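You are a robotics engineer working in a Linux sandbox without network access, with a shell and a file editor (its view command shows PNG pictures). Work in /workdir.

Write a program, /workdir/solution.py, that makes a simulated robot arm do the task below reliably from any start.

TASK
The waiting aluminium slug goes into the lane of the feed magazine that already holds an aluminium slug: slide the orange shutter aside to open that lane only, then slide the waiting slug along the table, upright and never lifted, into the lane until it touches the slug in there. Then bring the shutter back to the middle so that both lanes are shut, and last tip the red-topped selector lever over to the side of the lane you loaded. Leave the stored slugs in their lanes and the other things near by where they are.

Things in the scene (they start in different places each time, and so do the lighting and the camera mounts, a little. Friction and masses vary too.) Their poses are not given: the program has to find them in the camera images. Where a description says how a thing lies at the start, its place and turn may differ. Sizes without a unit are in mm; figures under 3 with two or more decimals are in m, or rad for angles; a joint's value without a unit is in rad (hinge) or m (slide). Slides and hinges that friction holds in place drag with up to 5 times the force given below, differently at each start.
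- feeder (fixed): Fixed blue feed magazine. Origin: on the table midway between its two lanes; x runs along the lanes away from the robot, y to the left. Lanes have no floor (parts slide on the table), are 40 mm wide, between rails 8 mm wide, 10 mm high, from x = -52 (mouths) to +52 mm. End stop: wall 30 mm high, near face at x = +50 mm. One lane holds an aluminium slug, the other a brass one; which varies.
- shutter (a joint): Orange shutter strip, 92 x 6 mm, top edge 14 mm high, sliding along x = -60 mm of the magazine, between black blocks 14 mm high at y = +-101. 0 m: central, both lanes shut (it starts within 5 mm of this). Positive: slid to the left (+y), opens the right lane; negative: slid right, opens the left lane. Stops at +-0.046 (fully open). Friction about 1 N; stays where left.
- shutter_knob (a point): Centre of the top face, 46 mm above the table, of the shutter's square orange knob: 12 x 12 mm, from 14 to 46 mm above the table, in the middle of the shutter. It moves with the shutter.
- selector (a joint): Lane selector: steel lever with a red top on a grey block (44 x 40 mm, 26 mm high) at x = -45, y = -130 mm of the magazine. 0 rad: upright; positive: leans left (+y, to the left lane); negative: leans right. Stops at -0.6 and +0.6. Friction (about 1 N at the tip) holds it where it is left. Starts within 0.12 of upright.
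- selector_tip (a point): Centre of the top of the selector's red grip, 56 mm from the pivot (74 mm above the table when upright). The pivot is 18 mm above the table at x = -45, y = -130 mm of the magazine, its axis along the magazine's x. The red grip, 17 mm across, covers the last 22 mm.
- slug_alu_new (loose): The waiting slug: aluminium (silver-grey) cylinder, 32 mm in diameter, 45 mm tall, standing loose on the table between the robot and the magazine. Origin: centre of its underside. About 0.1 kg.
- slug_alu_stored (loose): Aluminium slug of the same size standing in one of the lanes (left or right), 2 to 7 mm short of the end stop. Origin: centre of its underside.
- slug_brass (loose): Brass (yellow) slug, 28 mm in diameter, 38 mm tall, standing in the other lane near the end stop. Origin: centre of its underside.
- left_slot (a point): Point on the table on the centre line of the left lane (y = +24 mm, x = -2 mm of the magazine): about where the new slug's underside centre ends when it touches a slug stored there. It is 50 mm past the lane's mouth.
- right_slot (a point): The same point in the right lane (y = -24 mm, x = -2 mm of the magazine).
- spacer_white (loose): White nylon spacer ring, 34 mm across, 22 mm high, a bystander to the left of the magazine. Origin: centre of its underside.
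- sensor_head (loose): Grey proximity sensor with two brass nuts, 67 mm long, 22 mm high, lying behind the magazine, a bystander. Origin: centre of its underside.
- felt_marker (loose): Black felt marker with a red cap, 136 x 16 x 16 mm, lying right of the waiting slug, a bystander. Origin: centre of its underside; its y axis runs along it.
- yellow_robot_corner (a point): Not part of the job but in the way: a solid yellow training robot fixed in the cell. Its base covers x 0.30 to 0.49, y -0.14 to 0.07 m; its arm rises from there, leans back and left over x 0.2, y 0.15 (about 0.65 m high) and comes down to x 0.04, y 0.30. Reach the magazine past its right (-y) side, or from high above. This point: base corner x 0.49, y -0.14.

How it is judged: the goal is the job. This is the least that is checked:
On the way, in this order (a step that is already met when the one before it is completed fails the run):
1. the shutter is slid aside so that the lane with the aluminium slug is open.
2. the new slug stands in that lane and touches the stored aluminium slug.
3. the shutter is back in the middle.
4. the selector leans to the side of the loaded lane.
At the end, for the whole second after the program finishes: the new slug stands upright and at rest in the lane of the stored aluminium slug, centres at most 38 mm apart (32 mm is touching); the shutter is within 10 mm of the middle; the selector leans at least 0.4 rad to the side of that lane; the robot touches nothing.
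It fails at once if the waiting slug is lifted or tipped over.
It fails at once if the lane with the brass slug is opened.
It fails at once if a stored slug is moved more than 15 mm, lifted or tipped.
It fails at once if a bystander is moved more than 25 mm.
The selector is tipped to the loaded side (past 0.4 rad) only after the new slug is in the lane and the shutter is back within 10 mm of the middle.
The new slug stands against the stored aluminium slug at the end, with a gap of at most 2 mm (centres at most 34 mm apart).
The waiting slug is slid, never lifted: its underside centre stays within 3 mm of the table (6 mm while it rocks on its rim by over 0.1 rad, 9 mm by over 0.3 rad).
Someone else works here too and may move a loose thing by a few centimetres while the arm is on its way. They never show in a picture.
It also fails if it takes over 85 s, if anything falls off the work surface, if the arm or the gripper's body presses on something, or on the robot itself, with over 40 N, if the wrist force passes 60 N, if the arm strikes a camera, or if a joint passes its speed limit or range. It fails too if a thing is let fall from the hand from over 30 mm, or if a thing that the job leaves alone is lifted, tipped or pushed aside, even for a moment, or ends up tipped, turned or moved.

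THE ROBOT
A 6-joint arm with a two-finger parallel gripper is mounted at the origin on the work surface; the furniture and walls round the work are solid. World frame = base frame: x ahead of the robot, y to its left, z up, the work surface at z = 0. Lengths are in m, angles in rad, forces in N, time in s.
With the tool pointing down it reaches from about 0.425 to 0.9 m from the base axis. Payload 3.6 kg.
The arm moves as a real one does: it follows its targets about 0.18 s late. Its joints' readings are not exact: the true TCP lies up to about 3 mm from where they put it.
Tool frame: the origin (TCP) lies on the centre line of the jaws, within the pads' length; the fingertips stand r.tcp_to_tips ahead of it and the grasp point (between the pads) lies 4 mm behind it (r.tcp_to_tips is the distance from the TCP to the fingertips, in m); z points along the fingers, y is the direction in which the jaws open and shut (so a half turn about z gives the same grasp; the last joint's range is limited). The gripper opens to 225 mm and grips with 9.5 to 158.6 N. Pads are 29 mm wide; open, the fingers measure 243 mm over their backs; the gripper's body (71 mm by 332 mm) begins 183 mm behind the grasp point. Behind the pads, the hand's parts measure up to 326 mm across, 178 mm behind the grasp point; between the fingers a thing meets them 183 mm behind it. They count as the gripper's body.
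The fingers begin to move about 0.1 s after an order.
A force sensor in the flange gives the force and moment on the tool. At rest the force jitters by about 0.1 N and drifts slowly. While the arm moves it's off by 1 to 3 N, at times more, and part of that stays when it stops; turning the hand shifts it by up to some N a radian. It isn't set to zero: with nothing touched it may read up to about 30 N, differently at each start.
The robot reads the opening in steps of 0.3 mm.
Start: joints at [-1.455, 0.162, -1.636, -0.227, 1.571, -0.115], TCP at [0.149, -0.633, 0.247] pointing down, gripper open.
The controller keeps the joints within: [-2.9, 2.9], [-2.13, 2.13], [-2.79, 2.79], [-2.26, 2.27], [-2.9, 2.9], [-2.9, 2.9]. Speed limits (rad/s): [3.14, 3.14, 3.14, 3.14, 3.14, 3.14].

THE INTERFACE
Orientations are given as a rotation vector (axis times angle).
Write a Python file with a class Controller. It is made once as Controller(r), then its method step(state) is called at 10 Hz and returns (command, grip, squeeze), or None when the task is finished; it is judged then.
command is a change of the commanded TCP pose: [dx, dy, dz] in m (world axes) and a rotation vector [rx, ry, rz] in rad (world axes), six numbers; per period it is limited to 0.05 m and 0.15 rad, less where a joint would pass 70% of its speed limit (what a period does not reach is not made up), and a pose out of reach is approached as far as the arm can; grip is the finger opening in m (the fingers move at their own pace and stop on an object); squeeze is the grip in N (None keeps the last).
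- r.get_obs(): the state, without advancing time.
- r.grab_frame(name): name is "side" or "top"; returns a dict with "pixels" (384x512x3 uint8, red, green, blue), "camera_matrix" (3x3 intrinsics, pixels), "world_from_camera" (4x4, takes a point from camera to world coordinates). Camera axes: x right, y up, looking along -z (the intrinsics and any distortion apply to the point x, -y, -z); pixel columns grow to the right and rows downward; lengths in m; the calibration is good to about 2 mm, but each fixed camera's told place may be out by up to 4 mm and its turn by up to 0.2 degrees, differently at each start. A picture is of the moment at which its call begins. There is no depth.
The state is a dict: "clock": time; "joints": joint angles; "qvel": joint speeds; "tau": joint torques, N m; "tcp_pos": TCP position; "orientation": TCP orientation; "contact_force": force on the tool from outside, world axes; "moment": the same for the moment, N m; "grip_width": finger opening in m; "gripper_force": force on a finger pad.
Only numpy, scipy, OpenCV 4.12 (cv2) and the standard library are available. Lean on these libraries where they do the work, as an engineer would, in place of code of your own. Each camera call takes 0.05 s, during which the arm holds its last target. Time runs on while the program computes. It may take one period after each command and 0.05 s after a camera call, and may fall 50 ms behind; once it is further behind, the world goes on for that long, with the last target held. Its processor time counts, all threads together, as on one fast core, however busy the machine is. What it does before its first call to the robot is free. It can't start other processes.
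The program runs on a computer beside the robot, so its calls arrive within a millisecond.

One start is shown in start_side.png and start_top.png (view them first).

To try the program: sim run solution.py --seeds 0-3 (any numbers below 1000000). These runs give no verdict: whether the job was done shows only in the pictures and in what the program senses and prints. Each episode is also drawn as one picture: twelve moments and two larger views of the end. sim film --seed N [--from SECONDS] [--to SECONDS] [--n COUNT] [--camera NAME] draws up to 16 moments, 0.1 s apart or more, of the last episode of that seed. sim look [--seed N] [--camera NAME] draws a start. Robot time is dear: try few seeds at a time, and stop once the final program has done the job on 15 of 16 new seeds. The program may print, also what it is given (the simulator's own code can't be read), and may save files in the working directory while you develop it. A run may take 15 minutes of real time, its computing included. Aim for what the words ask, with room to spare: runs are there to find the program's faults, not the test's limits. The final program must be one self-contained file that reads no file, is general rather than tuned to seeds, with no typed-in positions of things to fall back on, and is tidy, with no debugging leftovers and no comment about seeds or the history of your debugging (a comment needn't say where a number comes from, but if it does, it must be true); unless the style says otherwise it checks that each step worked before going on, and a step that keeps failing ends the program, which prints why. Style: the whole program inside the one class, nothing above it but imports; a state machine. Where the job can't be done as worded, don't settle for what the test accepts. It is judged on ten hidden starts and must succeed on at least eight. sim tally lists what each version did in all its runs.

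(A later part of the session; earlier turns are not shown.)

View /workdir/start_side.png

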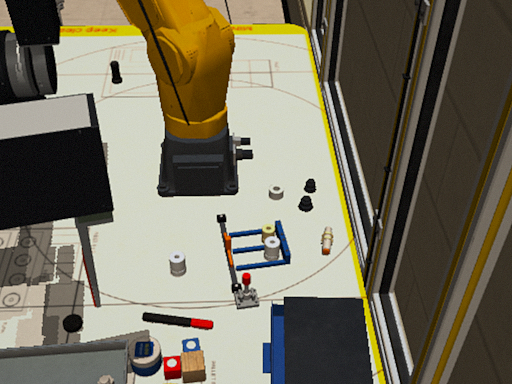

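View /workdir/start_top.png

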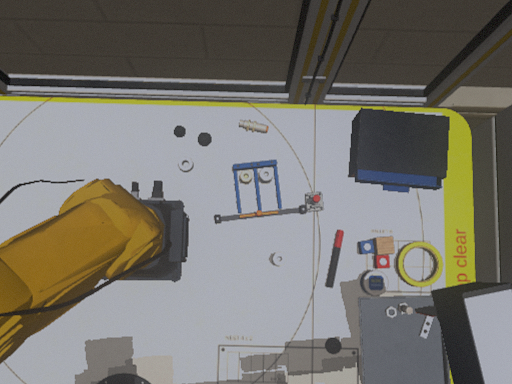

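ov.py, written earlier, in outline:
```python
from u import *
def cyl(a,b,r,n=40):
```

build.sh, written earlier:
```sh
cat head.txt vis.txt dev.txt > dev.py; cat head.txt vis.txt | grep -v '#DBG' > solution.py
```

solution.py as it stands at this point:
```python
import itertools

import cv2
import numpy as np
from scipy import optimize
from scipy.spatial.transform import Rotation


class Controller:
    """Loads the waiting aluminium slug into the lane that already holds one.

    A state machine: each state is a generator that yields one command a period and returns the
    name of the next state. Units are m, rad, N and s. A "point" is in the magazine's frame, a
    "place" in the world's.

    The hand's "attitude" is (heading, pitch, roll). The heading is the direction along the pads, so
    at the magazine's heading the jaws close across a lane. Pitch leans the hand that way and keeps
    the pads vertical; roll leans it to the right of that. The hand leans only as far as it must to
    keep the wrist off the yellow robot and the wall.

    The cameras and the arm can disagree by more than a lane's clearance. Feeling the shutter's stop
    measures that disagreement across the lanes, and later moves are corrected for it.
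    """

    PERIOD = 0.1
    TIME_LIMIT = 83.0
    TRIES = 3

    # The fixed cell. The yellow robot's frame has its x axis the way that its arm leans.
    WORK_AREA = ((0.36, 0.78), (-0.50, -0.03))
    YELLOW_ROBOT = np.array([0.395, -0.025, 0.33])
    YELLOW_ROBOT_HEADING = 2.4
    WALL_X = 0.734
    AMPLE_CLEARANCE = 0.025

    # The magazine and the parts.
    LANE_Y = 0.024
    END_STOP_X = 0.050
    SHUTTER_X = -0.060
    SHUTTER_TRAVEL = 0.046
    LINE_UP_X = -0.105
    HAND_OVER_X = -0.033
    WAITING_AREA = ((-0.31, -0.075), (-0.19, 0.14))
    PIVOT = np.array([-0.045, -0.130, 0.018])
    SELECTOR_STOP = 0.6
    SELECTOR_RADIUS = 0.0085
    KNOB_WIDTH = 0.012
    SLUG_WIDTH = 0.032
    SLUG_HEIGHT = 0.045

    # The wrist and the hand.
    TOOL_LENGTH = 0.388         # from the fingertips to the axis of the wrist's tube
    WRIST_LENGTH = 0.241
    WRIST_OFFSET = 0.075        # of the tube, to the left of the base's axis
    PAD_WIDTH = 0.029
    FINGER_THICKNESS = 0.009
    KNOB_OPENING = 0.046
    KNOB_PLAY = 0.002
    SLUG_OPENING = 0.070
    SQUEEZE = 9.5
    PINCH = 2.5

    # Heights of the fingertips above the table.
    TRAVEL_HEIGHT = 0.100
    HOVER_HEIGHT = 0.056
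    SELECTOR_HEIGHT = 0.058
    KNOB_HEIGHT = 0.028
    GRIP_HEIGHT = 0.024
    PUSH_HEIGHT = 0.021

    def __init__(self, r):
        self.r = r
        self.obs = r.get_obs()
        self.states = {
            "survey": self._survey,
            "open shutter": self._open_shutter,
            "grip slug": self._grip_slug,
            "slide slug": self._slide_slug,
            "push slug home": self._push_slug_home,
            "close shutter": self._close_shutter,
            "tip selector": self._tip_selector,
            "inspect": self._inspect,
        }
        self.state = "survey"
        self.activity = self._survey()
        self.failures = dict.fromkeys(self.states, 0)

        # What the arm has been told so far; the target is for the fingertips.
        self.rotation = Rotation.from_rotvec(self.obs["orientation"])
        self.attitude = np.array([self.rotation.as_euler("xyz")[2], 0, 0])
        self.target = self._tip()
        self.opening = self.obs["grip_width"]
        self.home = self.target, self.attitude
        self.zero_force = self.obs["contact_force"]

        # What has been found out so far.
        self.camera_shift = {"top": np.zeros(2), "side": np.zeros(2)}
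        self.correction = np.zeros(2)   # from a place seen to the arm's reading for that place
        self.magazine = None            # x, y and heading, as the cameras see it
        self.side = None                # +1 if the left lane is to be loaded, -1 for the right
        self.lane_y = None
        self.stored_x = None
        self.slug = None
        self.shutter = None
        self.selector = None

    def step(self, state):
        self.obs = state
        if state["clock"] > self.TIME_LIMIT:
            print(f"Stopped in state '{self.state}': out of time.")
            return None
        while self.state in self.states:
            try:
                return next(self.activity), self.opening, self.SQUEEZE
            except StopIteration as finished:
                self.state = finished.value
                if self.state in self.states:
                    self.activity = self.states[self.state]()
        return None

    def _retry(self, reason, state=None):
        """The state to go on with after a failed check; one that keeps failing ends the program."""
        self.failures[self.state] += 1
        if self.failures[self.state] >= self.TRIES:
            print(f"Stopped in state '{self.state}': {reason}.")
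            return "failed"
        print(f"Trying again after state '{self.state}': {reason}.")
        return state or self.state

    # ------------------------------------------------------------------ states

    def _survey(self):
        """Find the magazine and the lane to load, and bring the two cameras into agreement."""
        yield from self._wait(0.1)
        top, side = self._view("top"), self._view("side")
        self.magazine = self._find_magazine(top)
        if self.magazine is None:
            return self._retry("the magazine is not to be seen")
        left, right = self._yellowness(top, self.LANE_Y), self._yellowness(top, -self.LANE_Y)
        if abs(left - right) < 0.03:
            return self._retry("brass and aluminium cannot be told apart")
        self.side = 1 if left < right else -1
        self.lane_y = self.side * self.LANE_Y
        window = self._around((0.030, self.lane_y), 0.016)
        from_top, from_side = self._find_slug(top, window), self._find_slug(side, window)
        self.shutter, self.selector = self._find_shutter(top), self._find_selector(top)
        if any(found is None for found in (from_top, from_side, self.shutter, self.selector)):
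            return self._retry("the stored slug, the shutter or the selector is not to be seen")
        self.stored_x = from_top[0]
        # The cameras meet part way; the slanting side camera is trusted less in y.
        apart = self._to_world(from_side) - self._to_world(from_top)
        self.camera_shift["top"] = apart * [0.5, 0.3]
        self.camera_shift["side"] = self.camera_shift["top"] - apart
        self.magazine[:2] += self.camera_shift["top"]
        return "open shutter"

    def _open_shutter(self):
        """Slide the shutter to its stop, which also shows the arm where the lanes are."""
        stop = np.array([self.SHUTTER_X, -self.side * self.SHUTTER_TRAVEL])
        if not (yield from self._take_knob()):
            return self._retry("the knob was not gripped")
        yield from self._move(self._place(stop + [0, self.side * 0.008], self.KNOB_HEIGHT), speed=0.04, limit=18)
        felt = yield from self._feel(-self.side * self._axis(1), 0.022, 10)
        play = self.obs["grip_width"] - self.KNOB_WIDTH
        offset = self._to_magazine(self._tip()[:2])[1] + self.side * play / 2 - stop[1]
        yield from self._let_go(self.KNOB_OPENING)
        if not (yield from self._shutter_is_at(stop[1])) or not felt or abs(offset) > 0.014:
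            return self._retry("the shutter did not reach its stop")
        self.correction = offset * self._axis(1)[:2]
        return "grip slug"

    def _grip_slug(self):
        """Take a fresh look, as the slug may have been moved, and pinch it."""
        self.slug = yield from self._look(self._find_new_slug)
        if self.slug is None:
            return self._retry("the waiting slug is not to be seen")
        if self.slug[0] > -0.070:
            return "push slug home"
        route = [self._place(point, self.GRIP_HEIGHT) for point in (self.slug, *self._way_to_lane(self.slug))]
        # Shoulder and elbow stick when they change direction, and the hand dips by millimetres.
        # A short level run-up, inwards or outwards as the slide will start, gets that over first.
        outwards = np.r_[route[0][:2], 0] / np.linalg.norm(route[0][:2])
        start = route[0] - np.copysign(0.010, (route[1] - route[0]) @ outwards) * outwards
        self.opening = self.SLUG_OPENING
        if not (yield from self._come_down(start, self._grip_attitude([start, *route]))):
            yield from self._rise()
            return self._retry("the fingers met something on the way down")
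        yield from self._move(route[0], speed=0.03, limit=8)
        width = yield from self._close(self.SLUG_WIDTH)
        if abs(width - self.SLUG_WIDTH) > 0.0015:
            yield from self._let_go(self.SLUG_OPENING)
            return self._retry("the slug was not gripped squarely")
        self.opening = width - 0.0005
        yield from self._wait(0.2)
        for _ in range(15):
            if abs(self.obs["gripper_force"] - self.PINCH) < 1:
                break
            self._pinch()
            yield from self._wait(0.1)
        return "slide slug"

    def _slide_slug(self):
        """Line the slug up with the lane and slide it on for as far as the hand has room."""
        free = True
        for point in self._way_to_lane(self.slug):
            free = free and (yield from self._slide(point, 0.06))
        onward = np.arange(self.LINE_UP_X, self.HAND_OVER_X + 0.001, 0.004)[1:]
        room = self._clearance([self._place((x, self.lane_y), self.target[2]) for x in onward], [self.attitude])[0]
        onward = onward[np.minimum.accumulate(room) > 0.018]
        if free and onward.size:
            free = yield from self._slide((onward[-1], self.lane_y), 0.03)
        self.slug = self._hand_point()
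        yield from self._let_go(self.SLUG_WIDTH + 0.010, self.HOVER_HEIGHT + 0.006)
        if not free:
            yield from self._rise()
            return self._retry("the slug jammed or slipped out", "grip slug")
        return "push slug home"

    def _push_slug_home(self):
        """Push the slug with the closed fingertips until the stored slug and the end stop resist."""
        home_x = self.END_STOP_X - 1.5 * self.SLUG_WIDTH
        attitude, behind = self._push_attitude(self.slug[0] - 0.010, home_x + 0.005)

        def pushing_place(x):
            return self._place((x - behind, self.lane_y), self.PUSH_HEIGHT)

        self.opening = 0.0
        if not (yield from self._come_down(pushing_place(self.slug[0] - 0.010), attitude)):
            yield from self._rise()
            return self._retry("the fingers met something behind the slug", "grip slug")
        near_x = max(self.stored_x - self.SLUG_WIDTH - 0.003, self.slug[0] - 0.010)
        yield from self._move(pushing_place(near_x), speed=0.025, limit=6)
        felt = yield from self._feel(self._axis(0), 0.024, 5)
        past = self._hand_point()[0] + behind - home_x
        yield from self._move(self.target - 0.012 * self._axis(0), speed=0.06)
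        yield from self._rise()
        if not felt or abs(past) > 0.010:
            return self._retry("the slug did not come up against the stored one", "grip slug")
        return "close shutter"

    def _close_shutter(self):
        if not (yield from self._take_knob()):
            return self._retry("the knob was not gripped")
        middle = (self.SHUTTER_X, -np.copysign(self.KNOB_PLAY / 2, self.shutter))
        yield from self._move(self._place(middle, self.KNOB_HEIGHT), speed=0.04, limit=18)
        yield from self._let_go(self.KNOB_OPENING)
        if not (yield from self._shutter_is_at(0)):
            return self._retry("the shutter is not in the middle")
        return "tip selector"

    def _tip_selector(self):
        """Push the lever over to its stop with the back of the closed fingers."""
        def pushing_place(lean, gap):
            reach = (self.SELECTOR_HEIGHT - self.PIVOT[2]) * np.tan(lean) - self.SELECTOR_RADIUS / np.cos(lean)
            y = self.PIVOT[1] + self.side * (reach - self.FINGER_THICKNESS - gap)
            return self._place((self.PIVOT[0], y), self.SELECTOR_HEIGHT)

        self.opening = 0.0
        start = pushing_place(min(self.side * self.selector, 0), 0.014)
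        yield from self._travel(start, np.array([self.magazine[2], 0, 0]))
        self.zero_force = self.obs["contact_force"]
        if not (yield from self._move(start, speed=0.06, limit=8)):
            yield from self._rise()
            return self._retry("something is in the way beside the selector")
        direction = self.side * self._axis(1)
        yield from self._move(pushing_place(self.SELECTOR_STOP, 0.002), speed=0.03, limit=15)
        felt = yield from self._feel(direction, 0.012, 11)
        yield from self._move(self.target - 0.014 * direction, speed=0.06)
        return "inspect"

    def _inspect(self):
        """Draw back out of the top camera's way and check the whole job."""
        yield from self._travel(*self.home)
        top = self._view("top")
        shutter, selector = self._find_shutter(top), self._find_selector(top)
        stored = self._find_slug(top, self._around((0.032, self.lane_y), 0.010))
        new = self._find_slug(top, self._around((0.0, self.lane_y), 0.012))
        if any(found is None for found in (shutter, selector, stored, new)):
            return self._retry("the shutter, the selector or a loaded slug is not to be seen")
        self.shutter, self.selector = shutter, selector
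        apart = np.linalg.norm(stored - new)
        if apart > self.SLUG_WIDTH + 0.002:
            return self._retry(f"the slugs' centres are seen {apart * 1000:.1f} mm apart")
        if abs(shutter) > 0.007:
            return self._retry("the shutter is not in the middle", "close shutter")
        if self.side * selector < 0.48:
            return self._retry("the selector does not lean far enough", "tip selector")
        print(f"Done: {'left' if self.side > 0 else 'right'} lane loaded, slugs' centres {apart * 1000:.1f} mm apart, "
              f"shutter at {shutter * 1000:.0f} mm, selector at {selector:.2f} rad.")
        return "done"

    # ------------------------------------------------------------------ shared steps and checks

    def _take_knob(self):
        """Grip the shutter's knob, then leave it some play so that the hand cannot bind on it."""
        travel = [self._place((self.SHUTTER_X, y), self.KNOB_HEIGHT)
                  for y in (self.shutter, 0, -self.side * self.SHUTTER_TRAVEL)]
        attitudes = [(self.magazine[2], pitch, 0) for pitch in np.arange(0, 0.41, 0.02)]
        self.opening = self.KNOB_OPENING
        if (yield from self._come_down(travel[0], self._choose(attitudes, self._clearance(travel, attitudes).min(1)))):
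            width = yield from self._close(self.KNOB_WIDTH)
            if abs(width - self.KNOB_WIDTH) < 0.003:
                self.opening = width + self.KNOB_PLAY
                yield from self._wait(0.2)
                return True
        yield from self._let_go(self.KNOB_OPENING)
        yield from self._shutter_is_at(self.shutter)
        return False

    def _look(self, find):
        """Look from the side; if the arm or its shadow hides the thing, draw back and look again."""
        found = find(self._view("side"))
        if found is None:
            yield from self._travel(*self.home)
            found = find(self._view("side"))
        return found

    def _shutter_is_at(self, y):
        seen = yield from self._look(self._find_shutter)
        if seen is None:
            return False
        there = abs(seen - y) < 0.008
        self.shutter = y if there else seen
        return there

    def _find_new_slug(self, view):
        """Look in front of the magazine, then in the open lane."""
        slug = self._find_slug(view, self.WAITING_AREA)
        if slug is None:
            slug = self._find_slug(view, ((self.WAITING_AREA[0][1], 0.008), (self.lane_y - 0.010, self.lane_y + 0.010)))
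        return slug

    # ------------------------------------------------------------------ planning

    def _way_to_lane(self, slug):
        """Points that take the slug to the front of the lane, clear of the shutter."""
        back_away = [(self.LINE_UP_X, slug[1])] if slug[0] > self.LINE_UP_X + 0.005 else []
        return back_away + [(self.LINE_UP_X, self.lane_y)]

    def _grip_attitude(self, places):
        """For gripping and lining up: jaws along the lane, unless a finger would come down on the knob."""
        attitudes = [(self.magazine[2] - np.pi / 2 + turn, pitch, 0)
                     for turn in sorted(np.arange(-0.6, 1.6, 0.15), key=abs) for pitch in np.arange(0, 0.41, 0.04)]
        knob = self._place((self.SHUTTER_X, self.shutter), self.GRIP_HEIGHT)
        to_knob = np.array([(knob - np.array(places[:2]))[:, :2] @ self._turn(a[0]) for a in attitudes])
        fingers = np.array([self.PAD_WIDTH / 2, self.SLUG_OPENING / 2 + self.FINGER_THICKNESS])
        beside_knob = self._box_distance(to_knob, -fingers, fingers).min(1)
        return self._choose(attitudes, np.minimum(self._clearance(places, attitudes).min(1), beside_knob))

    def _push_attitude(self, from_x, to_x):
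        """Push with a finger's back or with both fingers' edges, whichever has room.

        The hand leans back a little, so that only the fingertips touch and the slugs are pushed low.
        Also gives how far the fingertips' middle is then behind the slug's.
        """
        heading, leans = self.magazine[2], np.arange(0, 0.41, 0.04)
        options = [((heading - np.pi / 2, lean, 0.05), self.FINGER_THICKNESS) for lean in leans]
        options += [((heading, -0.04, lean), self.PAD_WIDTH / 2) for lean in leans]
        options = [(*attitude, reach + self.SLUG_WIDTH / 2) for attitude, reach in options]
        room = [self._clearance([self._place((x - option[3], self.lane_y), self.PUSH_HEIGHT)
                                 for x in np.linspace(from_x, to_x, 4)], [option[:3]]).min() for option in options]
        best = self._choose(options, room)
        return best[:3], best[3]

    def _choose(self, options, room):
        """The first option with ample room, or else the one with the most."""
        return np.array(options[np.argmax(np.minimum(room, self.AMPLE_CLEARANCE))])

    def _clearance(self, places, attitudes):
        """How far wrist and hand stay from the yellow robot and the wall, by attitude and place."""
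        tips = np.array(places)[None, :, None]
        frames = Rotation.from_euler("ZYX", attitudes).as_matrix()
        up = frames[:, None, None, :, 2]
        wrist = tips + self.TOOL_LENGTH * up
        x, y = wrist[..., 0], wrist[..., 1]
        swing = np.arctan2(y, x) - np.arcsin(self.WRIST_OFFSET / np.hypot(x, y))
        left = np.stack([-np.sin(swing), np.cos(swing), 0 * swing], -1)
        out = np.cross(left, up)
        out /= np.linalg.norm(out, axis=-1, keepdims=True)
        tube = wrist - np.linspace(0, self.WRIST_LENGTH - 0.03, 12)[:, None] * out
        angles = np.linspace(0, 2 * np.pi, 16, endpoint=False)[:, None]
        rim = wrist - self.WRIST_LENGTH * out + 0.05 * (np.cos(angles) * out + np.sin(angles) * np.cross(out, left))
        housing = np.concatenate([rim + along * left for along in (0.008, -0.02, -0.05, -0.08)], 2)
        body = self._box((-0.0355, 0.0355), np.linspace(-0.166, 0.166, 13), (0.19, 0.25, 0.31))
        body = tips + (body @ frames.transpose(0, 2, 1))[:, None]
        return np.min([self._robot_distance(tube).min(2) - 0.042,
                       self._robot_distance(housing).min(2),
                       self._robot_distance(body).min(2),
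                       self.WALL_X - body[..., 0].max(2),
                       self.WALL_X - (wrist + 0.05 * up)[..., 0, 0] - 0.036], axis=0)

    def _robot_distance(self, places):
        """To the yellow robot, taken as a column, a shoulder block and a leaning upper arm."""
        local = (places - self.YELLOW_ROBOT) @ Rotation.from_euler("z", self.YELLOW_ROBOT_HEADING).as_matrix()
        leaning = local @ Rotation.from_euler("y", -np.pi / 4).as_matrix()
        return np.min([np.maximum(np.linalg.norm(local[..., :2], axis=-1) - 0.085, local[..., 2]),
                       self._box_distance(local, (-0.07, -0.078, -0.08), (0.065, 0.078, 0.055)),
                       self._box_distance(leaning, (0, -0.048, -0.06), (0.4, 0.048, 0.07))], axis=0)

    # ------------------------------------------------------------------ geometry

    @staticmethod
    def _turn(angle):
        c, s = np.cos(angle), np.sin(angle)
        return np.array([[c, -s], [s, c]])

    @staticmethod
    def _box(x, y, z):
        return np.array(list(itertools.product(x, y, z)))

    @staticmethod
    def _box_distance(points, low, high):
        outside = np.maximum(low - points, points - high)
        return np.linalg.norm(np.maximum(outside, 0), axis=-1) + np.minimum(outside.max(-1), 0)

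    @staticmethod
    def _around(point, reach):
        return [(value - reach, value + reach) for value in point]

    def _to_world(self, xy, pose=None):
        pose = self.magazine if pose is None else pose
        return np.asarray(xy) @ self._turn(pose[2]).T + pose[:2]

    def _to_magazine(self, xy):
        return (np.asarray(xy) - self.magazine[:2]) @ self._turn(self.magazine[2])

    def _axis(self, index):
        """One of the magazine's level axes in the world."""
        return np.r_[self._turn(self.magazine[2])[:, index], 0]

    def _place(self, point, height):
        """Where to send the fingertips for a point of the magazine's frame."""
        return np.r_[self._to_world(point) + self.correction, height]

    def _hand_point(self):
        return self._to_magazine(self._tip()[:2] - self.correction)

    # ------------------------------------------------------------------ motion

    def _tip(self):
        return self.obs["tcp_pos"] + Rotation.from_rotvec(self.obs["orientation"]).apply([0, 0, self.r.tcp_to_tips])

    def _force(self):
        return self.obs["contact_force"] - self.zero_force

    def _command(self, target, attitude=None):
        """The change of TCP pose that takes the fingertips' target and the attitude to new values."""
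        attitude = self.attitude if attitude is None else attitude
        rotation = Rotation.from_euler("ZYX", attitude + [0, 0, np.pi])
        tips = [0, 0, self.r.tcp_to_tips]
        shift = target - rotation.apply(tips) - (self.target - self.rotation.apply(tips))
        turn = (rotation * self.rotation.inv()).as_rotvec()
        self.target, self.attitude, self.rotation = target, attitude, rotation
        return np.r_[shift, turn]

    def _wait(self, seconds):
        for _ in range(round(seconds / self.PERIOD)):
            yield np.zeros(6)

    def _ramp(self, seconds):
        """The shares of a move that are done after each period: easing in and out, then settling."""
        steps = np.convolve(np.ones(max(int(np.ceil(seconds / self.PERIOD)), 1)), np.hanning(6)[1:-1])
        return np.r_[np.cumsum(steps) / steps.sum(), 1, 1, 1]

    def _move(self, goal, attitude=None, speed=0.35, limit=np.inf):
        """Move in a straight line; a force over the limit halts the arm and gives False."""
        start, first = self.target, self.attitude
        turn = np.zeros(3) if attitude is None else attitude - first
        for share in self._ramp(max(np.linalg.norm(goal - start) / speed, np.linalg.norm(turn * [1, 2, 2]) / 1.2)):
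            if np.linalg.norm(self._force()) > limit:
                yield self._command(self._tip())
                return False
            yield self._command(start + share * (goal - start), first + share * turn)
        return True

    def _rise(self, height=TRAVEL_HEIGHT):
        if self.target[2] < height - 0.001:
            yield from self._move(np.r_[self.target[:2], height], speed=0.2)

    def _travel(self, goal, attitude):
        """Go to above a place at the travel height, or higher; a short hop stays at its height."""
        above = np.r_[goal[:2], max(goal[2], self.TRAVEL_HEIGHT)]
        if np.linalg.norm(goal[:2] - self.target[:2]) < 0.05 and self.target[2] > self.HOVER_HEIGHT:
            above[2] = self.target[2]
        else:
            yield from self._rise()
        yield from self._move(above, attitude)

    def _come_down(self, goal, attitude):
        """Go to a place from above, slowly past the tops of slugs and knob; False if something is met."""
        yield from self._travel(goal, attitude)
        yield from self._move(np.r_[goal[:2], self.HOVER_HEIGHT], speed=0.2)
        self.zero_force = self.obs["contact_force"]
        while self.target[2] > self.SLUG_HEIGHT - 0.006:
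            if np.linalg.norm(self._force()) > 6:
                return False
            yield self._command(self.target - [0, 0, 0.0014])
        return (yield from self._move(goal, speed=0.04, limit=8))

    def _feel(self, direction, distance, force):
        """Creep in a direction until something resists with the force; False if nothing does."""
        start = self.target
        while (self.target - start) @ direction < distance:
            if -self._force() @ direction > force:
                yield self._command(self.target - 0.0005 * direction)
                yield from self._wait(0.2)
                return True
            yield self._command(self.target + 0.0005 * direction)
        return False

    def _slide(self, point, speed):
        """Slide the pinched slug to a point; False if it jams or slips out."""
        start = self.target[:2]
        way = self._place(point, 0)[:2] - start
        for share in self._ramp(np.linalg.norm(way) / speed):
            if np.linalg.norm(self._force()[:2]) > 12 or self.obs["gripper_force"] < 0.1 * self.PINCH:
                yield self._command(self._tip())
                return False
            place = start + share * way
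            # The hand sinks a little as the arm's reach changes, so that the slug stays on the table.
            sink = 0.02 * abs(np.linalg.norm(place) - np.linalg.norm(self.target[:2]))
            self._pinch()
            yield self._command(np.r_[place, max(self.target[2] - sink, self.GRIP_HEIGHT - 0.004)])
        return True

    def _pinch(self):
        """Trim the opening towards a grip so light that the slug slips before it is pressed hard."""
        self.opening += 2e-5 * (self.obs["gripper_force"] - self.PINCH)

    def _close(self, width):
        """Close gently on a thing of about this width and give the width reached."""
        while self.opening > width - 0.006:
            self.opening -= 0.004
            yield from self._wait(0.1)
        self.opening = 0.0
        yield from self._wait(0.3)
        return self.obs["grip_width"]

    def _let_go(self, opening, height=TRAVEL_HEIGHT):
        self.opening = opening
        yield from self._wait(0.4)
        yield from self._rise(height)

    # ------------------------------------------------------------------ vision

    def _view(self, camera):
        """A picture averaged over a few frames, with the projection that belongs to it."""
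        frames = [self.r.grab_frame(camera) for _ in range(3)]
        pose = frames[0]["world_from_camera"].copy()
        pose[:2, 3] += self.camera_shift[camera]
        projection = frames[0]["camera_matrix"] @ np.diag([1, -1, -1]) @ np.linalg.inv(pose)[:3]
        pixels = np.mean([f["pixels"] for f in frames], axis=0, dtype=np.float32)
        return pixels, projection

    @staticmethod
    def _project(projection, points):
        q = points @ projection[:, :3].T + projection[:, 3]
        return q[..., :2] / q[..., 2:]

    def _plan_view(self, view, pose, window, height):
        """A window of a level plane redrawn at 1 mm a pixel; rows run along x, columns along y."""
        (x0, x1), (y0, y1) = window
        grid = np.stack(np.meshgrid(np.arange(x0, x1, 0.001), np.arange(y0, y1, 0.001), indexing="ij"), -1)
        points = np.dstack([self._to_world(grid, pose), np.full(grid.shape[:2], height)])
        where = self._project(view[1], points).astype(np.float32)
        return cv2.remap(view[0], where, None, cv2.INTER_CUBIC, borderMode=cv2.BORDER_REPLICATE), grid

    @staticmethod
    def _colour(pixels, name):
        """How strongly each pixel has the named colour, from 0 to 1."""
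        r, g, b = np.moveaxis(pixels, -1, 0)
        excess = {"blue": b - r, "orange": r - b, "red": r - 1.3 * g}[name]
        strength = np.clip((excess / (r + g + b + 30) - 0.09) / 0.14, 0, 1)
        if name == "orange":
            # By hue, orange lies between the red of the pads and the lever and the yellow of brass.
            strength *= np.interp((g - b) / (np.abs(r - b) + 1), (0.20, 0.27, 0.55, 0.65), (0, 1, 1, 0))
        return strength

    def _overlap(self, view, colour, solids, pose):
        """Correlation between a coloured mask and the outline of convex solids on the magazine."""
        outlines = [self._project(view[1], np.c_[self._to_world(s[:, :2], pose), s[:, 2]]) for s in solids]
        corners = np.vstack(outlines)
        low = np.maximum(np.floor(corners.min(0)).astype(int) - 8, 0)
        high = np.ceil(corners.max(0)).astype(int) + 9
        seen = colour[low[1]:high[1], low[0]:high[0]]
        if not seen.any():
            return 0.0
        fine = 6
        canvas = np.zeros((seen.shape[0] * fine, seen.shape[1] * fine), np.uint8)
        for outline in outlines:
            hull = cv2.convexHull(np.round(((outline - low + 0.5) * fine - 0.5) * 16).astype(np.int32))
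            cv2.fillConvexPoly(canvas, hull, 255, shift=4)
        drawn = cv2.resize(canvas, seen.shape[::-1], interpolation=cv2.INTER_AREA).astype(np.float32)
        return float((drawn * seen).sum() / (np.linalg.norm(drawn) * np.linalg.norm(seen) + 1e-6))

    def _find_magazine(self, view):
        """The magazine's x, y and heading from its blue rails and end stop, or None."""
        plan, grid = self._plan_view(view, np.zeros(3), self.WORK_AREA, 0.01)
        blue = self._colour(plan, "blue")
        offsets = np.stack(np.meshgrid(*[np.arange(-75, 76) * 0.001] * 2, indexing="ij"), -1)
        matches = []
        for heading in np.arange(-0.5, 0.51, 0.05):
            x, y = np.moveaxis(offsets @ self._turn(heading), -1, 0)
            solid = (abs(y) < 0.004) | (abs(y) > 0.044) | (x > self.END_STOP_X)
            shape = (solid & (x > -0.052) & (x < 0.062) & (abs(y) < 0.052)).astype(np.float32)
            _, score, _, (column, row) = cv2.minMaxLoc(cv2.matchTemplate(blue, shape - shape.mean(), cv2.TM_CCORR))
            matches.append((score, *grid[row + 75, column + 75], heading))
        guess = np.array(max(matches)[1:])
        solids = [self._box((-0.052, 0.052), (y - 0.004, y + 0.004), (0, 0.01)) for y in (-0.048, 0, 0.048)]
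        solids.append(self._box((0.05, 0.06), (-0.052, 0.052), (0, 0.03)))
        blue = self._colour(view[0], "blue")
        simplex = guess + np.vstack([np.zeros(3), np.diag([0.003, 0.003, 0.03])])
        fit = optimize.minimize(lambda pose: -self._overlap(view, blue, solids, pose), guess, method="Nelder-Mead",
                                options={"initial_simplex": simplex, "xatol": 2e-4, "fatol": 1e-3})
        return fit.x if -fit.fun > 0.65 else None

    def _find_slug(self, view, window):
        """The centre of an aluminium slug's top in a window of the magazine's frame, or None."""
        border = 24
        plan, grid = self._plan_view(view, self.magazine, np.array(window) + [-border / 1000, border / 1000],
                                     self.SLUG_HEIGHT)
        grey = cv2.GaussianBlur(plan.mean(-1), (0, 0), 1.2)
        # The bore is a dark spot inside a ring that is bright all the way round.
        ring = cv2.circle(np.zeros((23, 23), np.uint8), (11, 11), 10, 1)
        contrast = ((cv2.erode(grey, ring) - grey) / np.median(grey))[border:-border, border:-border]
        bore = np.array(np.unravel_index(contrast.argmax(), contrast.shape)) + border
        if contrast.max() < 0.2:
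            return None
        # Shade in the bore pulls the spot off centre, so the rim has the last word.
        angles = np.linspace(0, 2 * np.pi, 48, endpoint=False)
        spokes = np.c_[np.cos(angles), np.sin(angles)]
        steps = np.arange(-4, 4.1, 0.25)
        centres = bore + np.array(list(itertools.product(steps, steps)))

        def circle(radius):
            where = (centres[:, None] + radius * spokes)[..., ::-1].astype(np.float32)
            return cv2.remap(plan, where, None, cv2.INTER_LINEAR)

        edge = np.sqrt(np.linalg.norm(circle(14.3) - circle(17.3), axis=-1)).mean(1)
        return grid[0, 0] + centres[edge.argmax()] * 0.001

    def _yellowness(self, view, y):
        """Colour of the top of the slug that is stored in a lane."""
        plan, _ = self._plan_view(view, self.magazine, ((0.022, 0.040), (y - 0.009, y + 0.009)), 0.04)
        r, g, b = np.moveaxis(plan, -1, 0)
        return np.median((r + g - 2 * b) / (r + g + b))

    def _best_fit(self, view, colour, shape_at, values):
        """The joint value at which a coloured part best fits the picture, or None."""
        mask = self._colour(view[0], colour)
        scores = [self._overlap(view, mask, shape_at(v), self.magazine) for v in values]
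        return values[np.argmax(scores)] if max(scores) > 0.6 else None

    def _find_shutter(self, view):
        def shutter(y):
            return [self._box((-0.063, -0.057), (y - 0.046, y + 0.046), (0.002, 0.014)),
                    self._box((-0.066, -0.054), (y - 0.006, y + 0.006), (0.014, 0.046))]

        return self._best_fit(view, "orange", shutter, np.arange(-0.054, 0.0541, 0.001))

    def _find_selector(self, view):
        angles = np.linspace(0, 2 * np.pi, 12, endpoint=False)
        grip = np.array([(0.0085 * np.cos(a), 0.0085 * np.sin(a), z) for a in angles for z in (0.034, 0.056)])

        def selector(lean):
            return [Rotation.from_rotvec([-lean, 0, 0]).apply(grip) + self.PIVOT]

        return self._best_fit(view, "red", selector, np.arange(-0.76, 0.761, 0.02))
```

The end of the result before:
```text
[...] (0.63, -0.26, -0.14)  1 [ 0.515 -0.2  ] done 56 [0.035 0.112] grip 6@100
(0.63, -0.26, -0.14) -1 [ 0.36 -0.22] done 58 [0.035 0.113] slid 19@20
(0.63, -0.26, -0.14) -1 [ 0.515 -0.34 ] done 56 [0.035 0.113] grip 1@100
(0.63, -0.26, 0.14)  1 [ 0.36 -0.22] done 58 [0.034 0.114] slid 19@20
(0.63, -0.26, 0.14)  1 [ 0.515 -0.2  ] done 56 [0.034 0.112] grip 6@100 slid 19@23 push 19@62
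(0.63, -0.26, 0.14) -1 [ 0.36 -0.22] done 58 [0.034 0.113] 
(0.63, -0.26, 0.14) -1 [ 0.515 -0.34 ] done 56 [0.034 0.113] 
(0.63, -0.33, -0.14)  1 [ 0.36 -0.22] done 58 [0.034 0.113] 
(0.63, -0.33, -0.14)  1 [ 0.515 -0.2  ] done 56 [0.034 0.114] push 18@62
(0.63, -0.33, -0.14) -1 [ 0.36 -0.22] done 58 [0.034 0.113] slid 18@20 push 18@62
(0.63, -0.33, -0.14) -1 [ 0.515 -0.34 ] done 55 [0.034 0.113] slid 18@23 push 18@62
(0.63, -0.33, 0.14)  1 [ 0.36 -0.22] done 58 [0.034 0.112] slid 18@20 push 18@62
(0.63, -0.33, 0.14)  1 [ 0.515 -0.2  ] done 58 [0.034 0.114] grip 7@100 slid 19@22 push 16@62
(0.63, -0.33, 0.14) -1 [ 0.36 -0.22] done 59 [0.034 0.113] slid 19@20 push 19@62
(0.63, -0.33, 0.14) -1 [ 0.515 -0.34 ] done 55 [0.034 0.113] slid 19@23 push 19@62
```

```bash
cd /workdir; python3 - <<'E'
h=open('head.txt').read()
def rep(a,b):
    global h
    assert h.count(a)==1,a
    h=h.replace(a,b)
def between(a,b,new):
    global h
    i=h.index(a);j=h.index(b,i); h=h[:i]+new+h[j:]
rep("WALL_X = 0.734","WALL_X = 0.732")
rep('''        play = self.obs["grip_width"] - self.KNOB_WIDTH
        offset = self._to_magazine(self._tip()[:2])[1] + self.side * play / 2 - stop[1]
''','''        across = self._turn(self.attitude[0])[:, 1]
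        play = self.obs["grip_width"] - self._knob_width()
        offset = (self._tip()[:2] - self._to_world(stop)) @ across + self.side * play / 2
''')
rep("offset * self._axis(1)[:2]","offset * across")
between("        attitudes = [(self.magazine[2], pitch, 0) for","                self.opening = width + self.KNOB","""        # Jaws square to the shutter measure its stop best, so a skew must buy its way with clearance.
        skews, pitches = np.array(list(itertools.product((0, 0.15, 0.3), np.arange(0, 0.41, 0.02)))).T
        attitudes = np.c_[self.magazine[2] - skews, pitches, 0 * skews]
        room = np.minimum(self._clearance(travel, attitudes).min(1), self.AMPLE_CLEARANCE) - 0.03 * skews
        self.opening = self.KNOB_OPENING
        if (yield from self._come_down(travel[0], self._choose(attitudes, room))):
            width = yield from self._close(self._knob_width())
            print('knob',width,self.attitude-[self.magazine[2],0,0]) #DBG
            if abs(width - self._knob_width()) < 0.003:
""")
rep('''    def _look(self''','''    def _knob_width(self):
        """The square knob's width as the jaws meet it at the present heading."""
        return self.KNOB_WIDTH * np.abs(self._turn(self.attitude[0] - self.magazine[2])[0]).sum()

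    def _look(self''')
rep('''speed=0.35, limit=np.inf):
        """Move in a straight line; a force over the limit halts the arm and gives False."""''','''speed=0.35, limit=np.inf, bow=np.zeros(3)):
        """Move in a straight or bowed line; a force over the limit halts the arm and gives False."""''')
rep("yield self._command(start + share * (goal - start), first + share * turn)","yield self._command(start + share * (goal - start) + 4 * share * (1 - share) * bow, first + share * turn)")
rep("        yield from self._move(above, attitude)\n","        yield from self._move(above, attitude, bow=self._detour(above, attitude))\n")
rep('''    def _choose(self''','''    def _detour(self, goal, attitude):
        """How far to bow a move out sideways so that the turning hand keeps clear on the way."""
        shares = np.linspace(0.1, 0.9, 9)[:, None]
        attitudes = self.attitude + shares * (attitude - self.attitude)
        line = self.target + shares * (goal - self.target)
        bows = sorted(self._box((0, -0.02, -0.04, -0.06), (0, -0.025, -0.05), (0,)), key=np.linalg.norm)
        room = [self._clearance(line + 4 * shares * (1 - shares) * bow, attitudes).diagonal().min() for bow in bows]
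        return self._choose(bows, room)

    def _choose(self''')
rep("        print('room',np.max(room)) #DBG\n","")
open('head.txt','w').write(h)
E
sh build.sh; sed -i 's/v\[0\]<20/v[0]<16/' dry.py; time python3 dry.py | grep @
```

```text
(0.585, -0.215, 0.14)  1 [ 0.36 -0.22] done 58 [0.034 0.113] push 8@62
(0.585, -0.215, 0.14)  1 [ 0.47 -0.2 ] done 56 [0.034 0.113] push 10@62

real	0m38.788s
user	0m38.795s
sys	0m0.531s
```

```bash
cd /workdir; rm log_*; sim run dev.py --seeds 12,6,9
```

```text
seed 12: stopped at 5.38 s: the arm or the gripper's body pressed on something with over 40 N (arm upper on robot_arm c7) (5.38 s, 0.08 s of it while the program computed)
  peaks (forces smoothed over 0.04 s; joint_speed as a share of its limit): {'wrist_N': 3.76, 'joint_speed': 0.21}
  printed:
    0.0 survey
    0.1 open shutter
seed 6: stopped at 4.89 s: the arm or the gripper's body pressed on something with over 40 N (arm upper on robot_arm c7) (4.89 s, 0.09 s of it while the program computed)
  peaks (forces smoothed over 0.04 s; joint_speed as a share of its limit): {'wrist_N': 3.72, 'joint_speed': 0.2}
  printed:
    0.0 survey
    0.1 open shutter
seed 9: ran (58.48 s, 0.08 s of it while the program computed)
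  peaks (forces smoothed over 0.04 s; joint_speed as a share of its limit): {'wrist_N': 20.4, 'joint_speed': 0.37}; upsets: ['slug_alu_new was moved 22 mm at 1.8 s']
  printed:
    0.0 survey
    0.1 open shutter
    knob 0.011911 [-6.9388939e-17  0.0000000e+00  0.0000000e+00]
    offset -0.0018637051118868186
    shutter -0.04299999999999999
    slug [-0.19725  0.03275]
    12.7 grip slug
    21.3 slide slug
    handover [-0.03248455  0.02354194] [-1.57079633  0.          0.        ]
    27.9 push slug home
    push True -0.003766595989691302 [-1.57079633  0.          0.05      ]
    36.9 close shutter
    knob 0.011911 [-6.9388939e-17  0.0000000e+00  0.0000000e+00]
    shutter 0.0010000000000000495
    46.7 tip selector
    sel True 0.004215303393666739
    54.2 inspect
    Done: left lane loaded, slugs' centres 33.0 mm apart, shutter at -1 mm, selector at 0.60 rad.
    57.0 done
    log_5522.pkl [ 0.55223471 -0.32429656  0.07133455]
seed 6 drawn, picture: /workdir/pics/film_25_6.png
seed 9 drawn, picture: /workdir/pics/film_25_9.png
seed 12 drawn, picture: /workdir/pics/film_25_12.png
3 run
```

```bash
cd /workdir; python3 -c "
import cv2,numpy as np
a=[cv2.imread(f'pics/film_25_{k}.png')[675:] for k in (12,6)]
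cv2.imwrite('A.png',cv2.resize((255*(np.vstack(a)/255)**.55).astype('uint8'),None,fx=1.6,fy=1.6,interpolation=cv2.INTER_CUBIC))"
```

View /workdir/A.png

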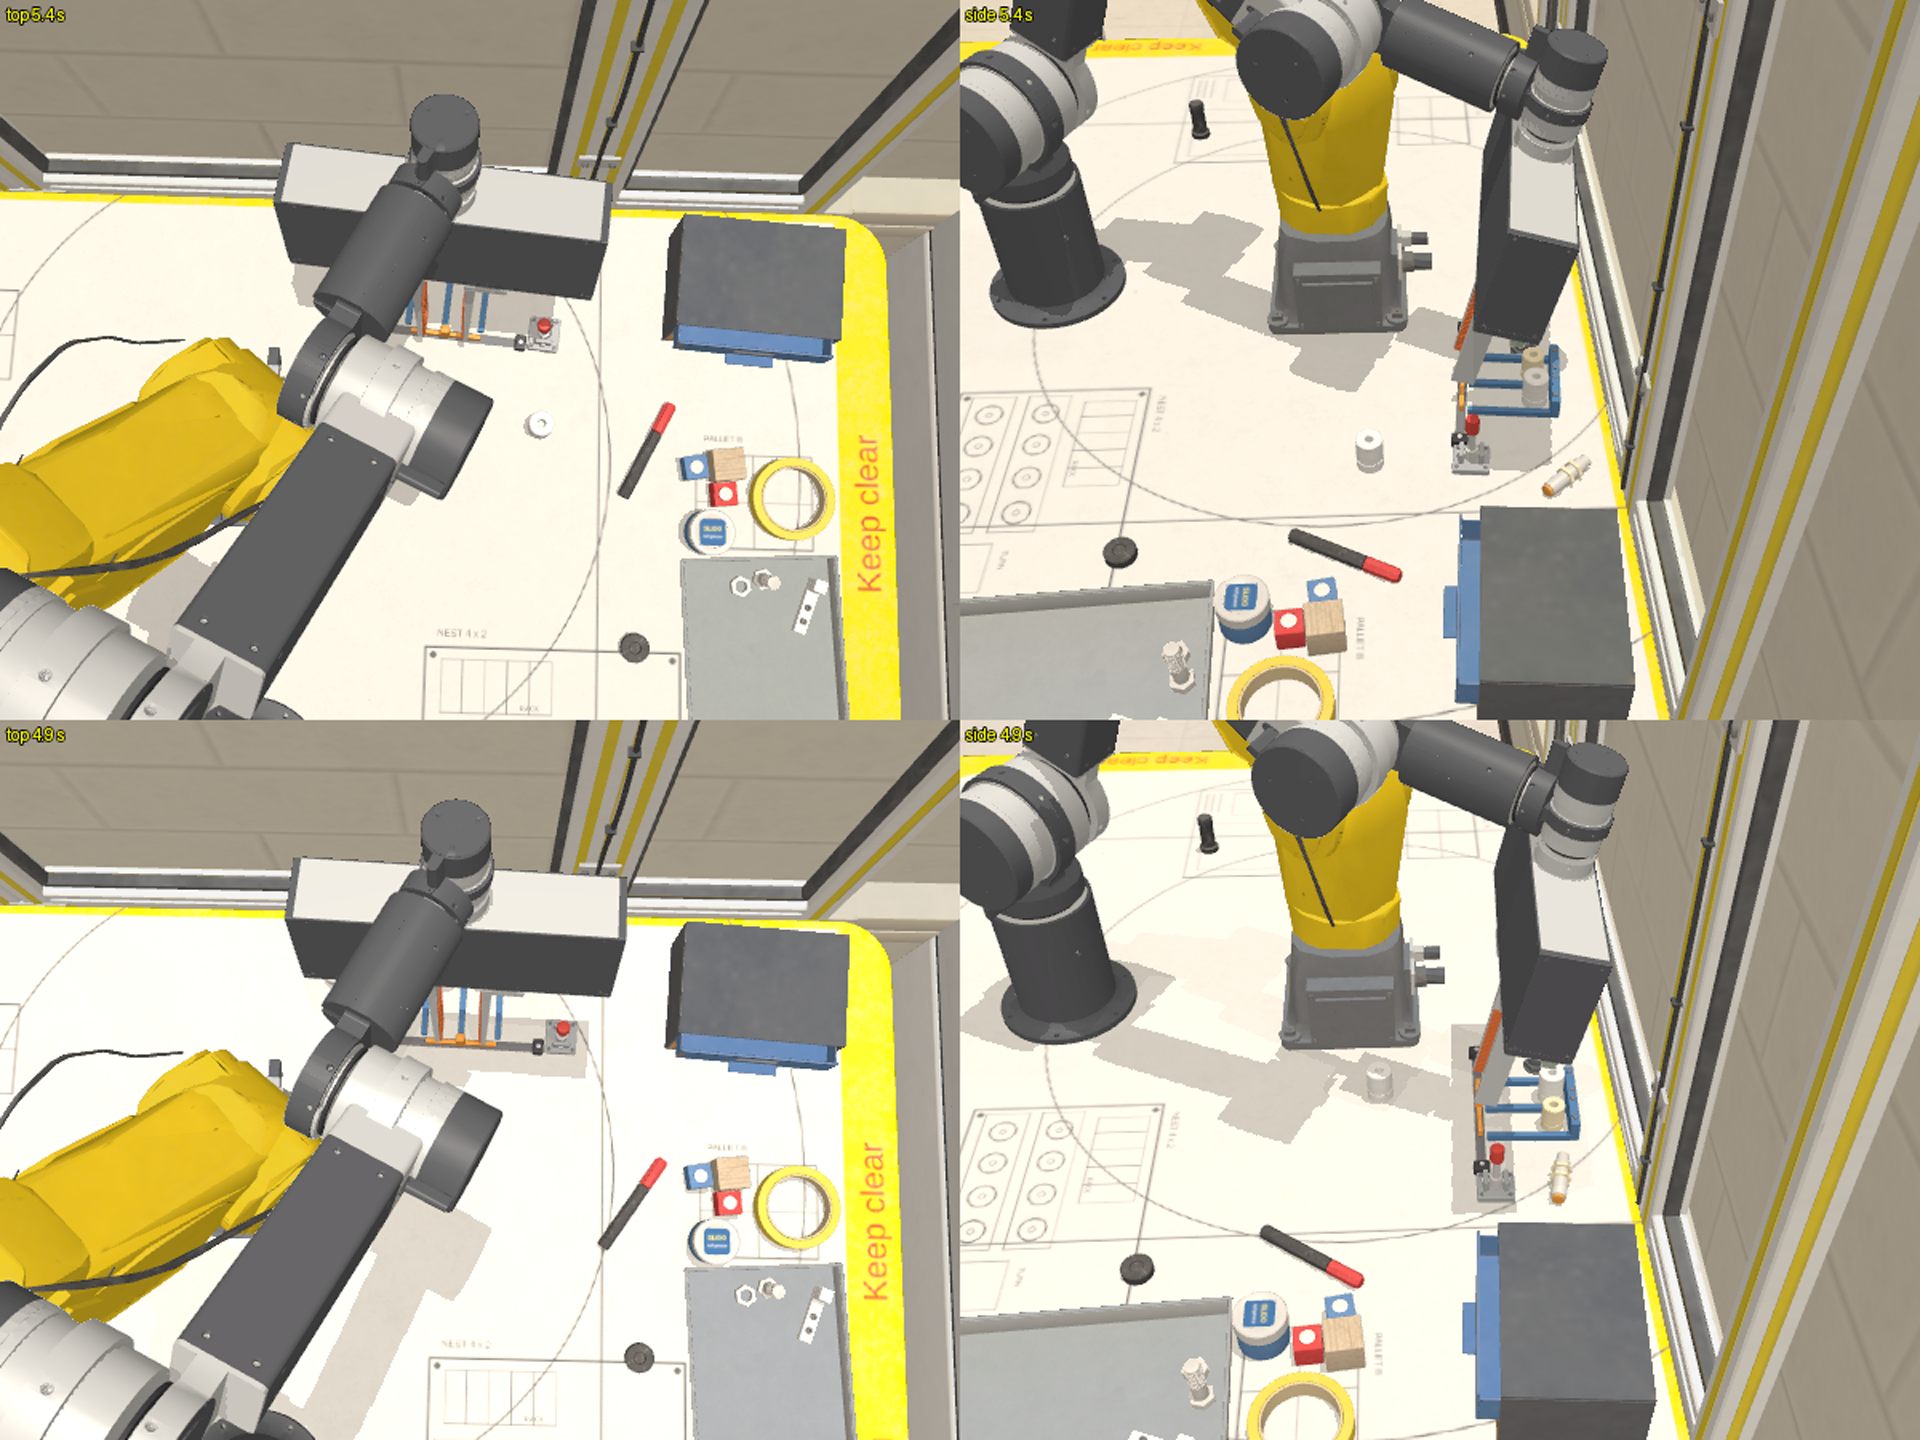

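```bash
cd /workdir; cat > exp.txt <<'E'

def _survey(s):
    s.magazine=np.array([.59,-.28,0]); s.side=1; s.opening=.032
    s._view('top')
    yield from s._move(np.array([.55,-.66,.22]),np.array([-.3,0,0]))
    yield from s._wait(.3)
    s._view('top'); s._view('side')
    return 'done'
Controller._survey=_survey
E
cat head.txt vis.txt dev.txt exp.txt > exp.py; sim run exp.py --seeds 12; cat > ov2.py <<'E'
import pickle,cv2,numpy as np
from ov import cyl
L,V,M,side=pickle.load(open('log_5900.pkl','rb'));q=L[-1][0]['joints'];print(q)
u=np.array([np.cos(q[0]),np.sin(q[0]),0]);l=np.array([-u[1],u[0],0]);E=.4294*(np.sin(q[1])*u+[0,0,np.cos(q[1])])+[0,0,.28]
out=[]
for (t,c,(p,P)) in V[:2]:
    im=cv2.resize((255*(p/255)**.6).astype('uint8')[...,::-1],None,fx=3,fy=3,interpolation=cv2.INTER_CUBIC)[450:,:950].copy()
    pr=lambda X:(lambda a:(a[:,:2]/a[:,2:]*3+1-[0,450]).astype('int32'))(X@P[:,:3].T+P[:,3])
    if t>0:
        for k in (0,.05,.1,.15,.2,.25): cv2.polylines(im,[pr(cyl(E+k*l,E+l,.06)[0])],True,(0,255,0),1)
    else:
        d=np.array([-.737,.676,0]);w=np.array([.676,.737,0]);J=np.array([.395,-.025,.33])+.24*d+[0,0,.24]
        cv2.polylines(im,[pr(c) for c in cyl(J-.07*w,J+.07*w,.07)],True,(0,0,255),1)
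    out.append(im)
cv2.imwrite('A.png',np.hstack(out))
E
python3 ov2.py
```

View /workdir/A.png

```text
seed 12: ran (3.85 s)
  peaks (forces smoothed over 0.04 s; joint_speed as a share of its limit): {'wrist_N': 3.52, 'joint_speed': 0.27}
  printed:
    0.0 survey
    2.2 done
    log_5900.pkl [ 0.59 -0.28  0.  ]
seed 12 drawn, picture: /workdir/pics/film_26_12.png
1 run
[-0.96394773  0.6805473  -0.90574782 -0.01715876  1.57078756 -0.66338053]
```

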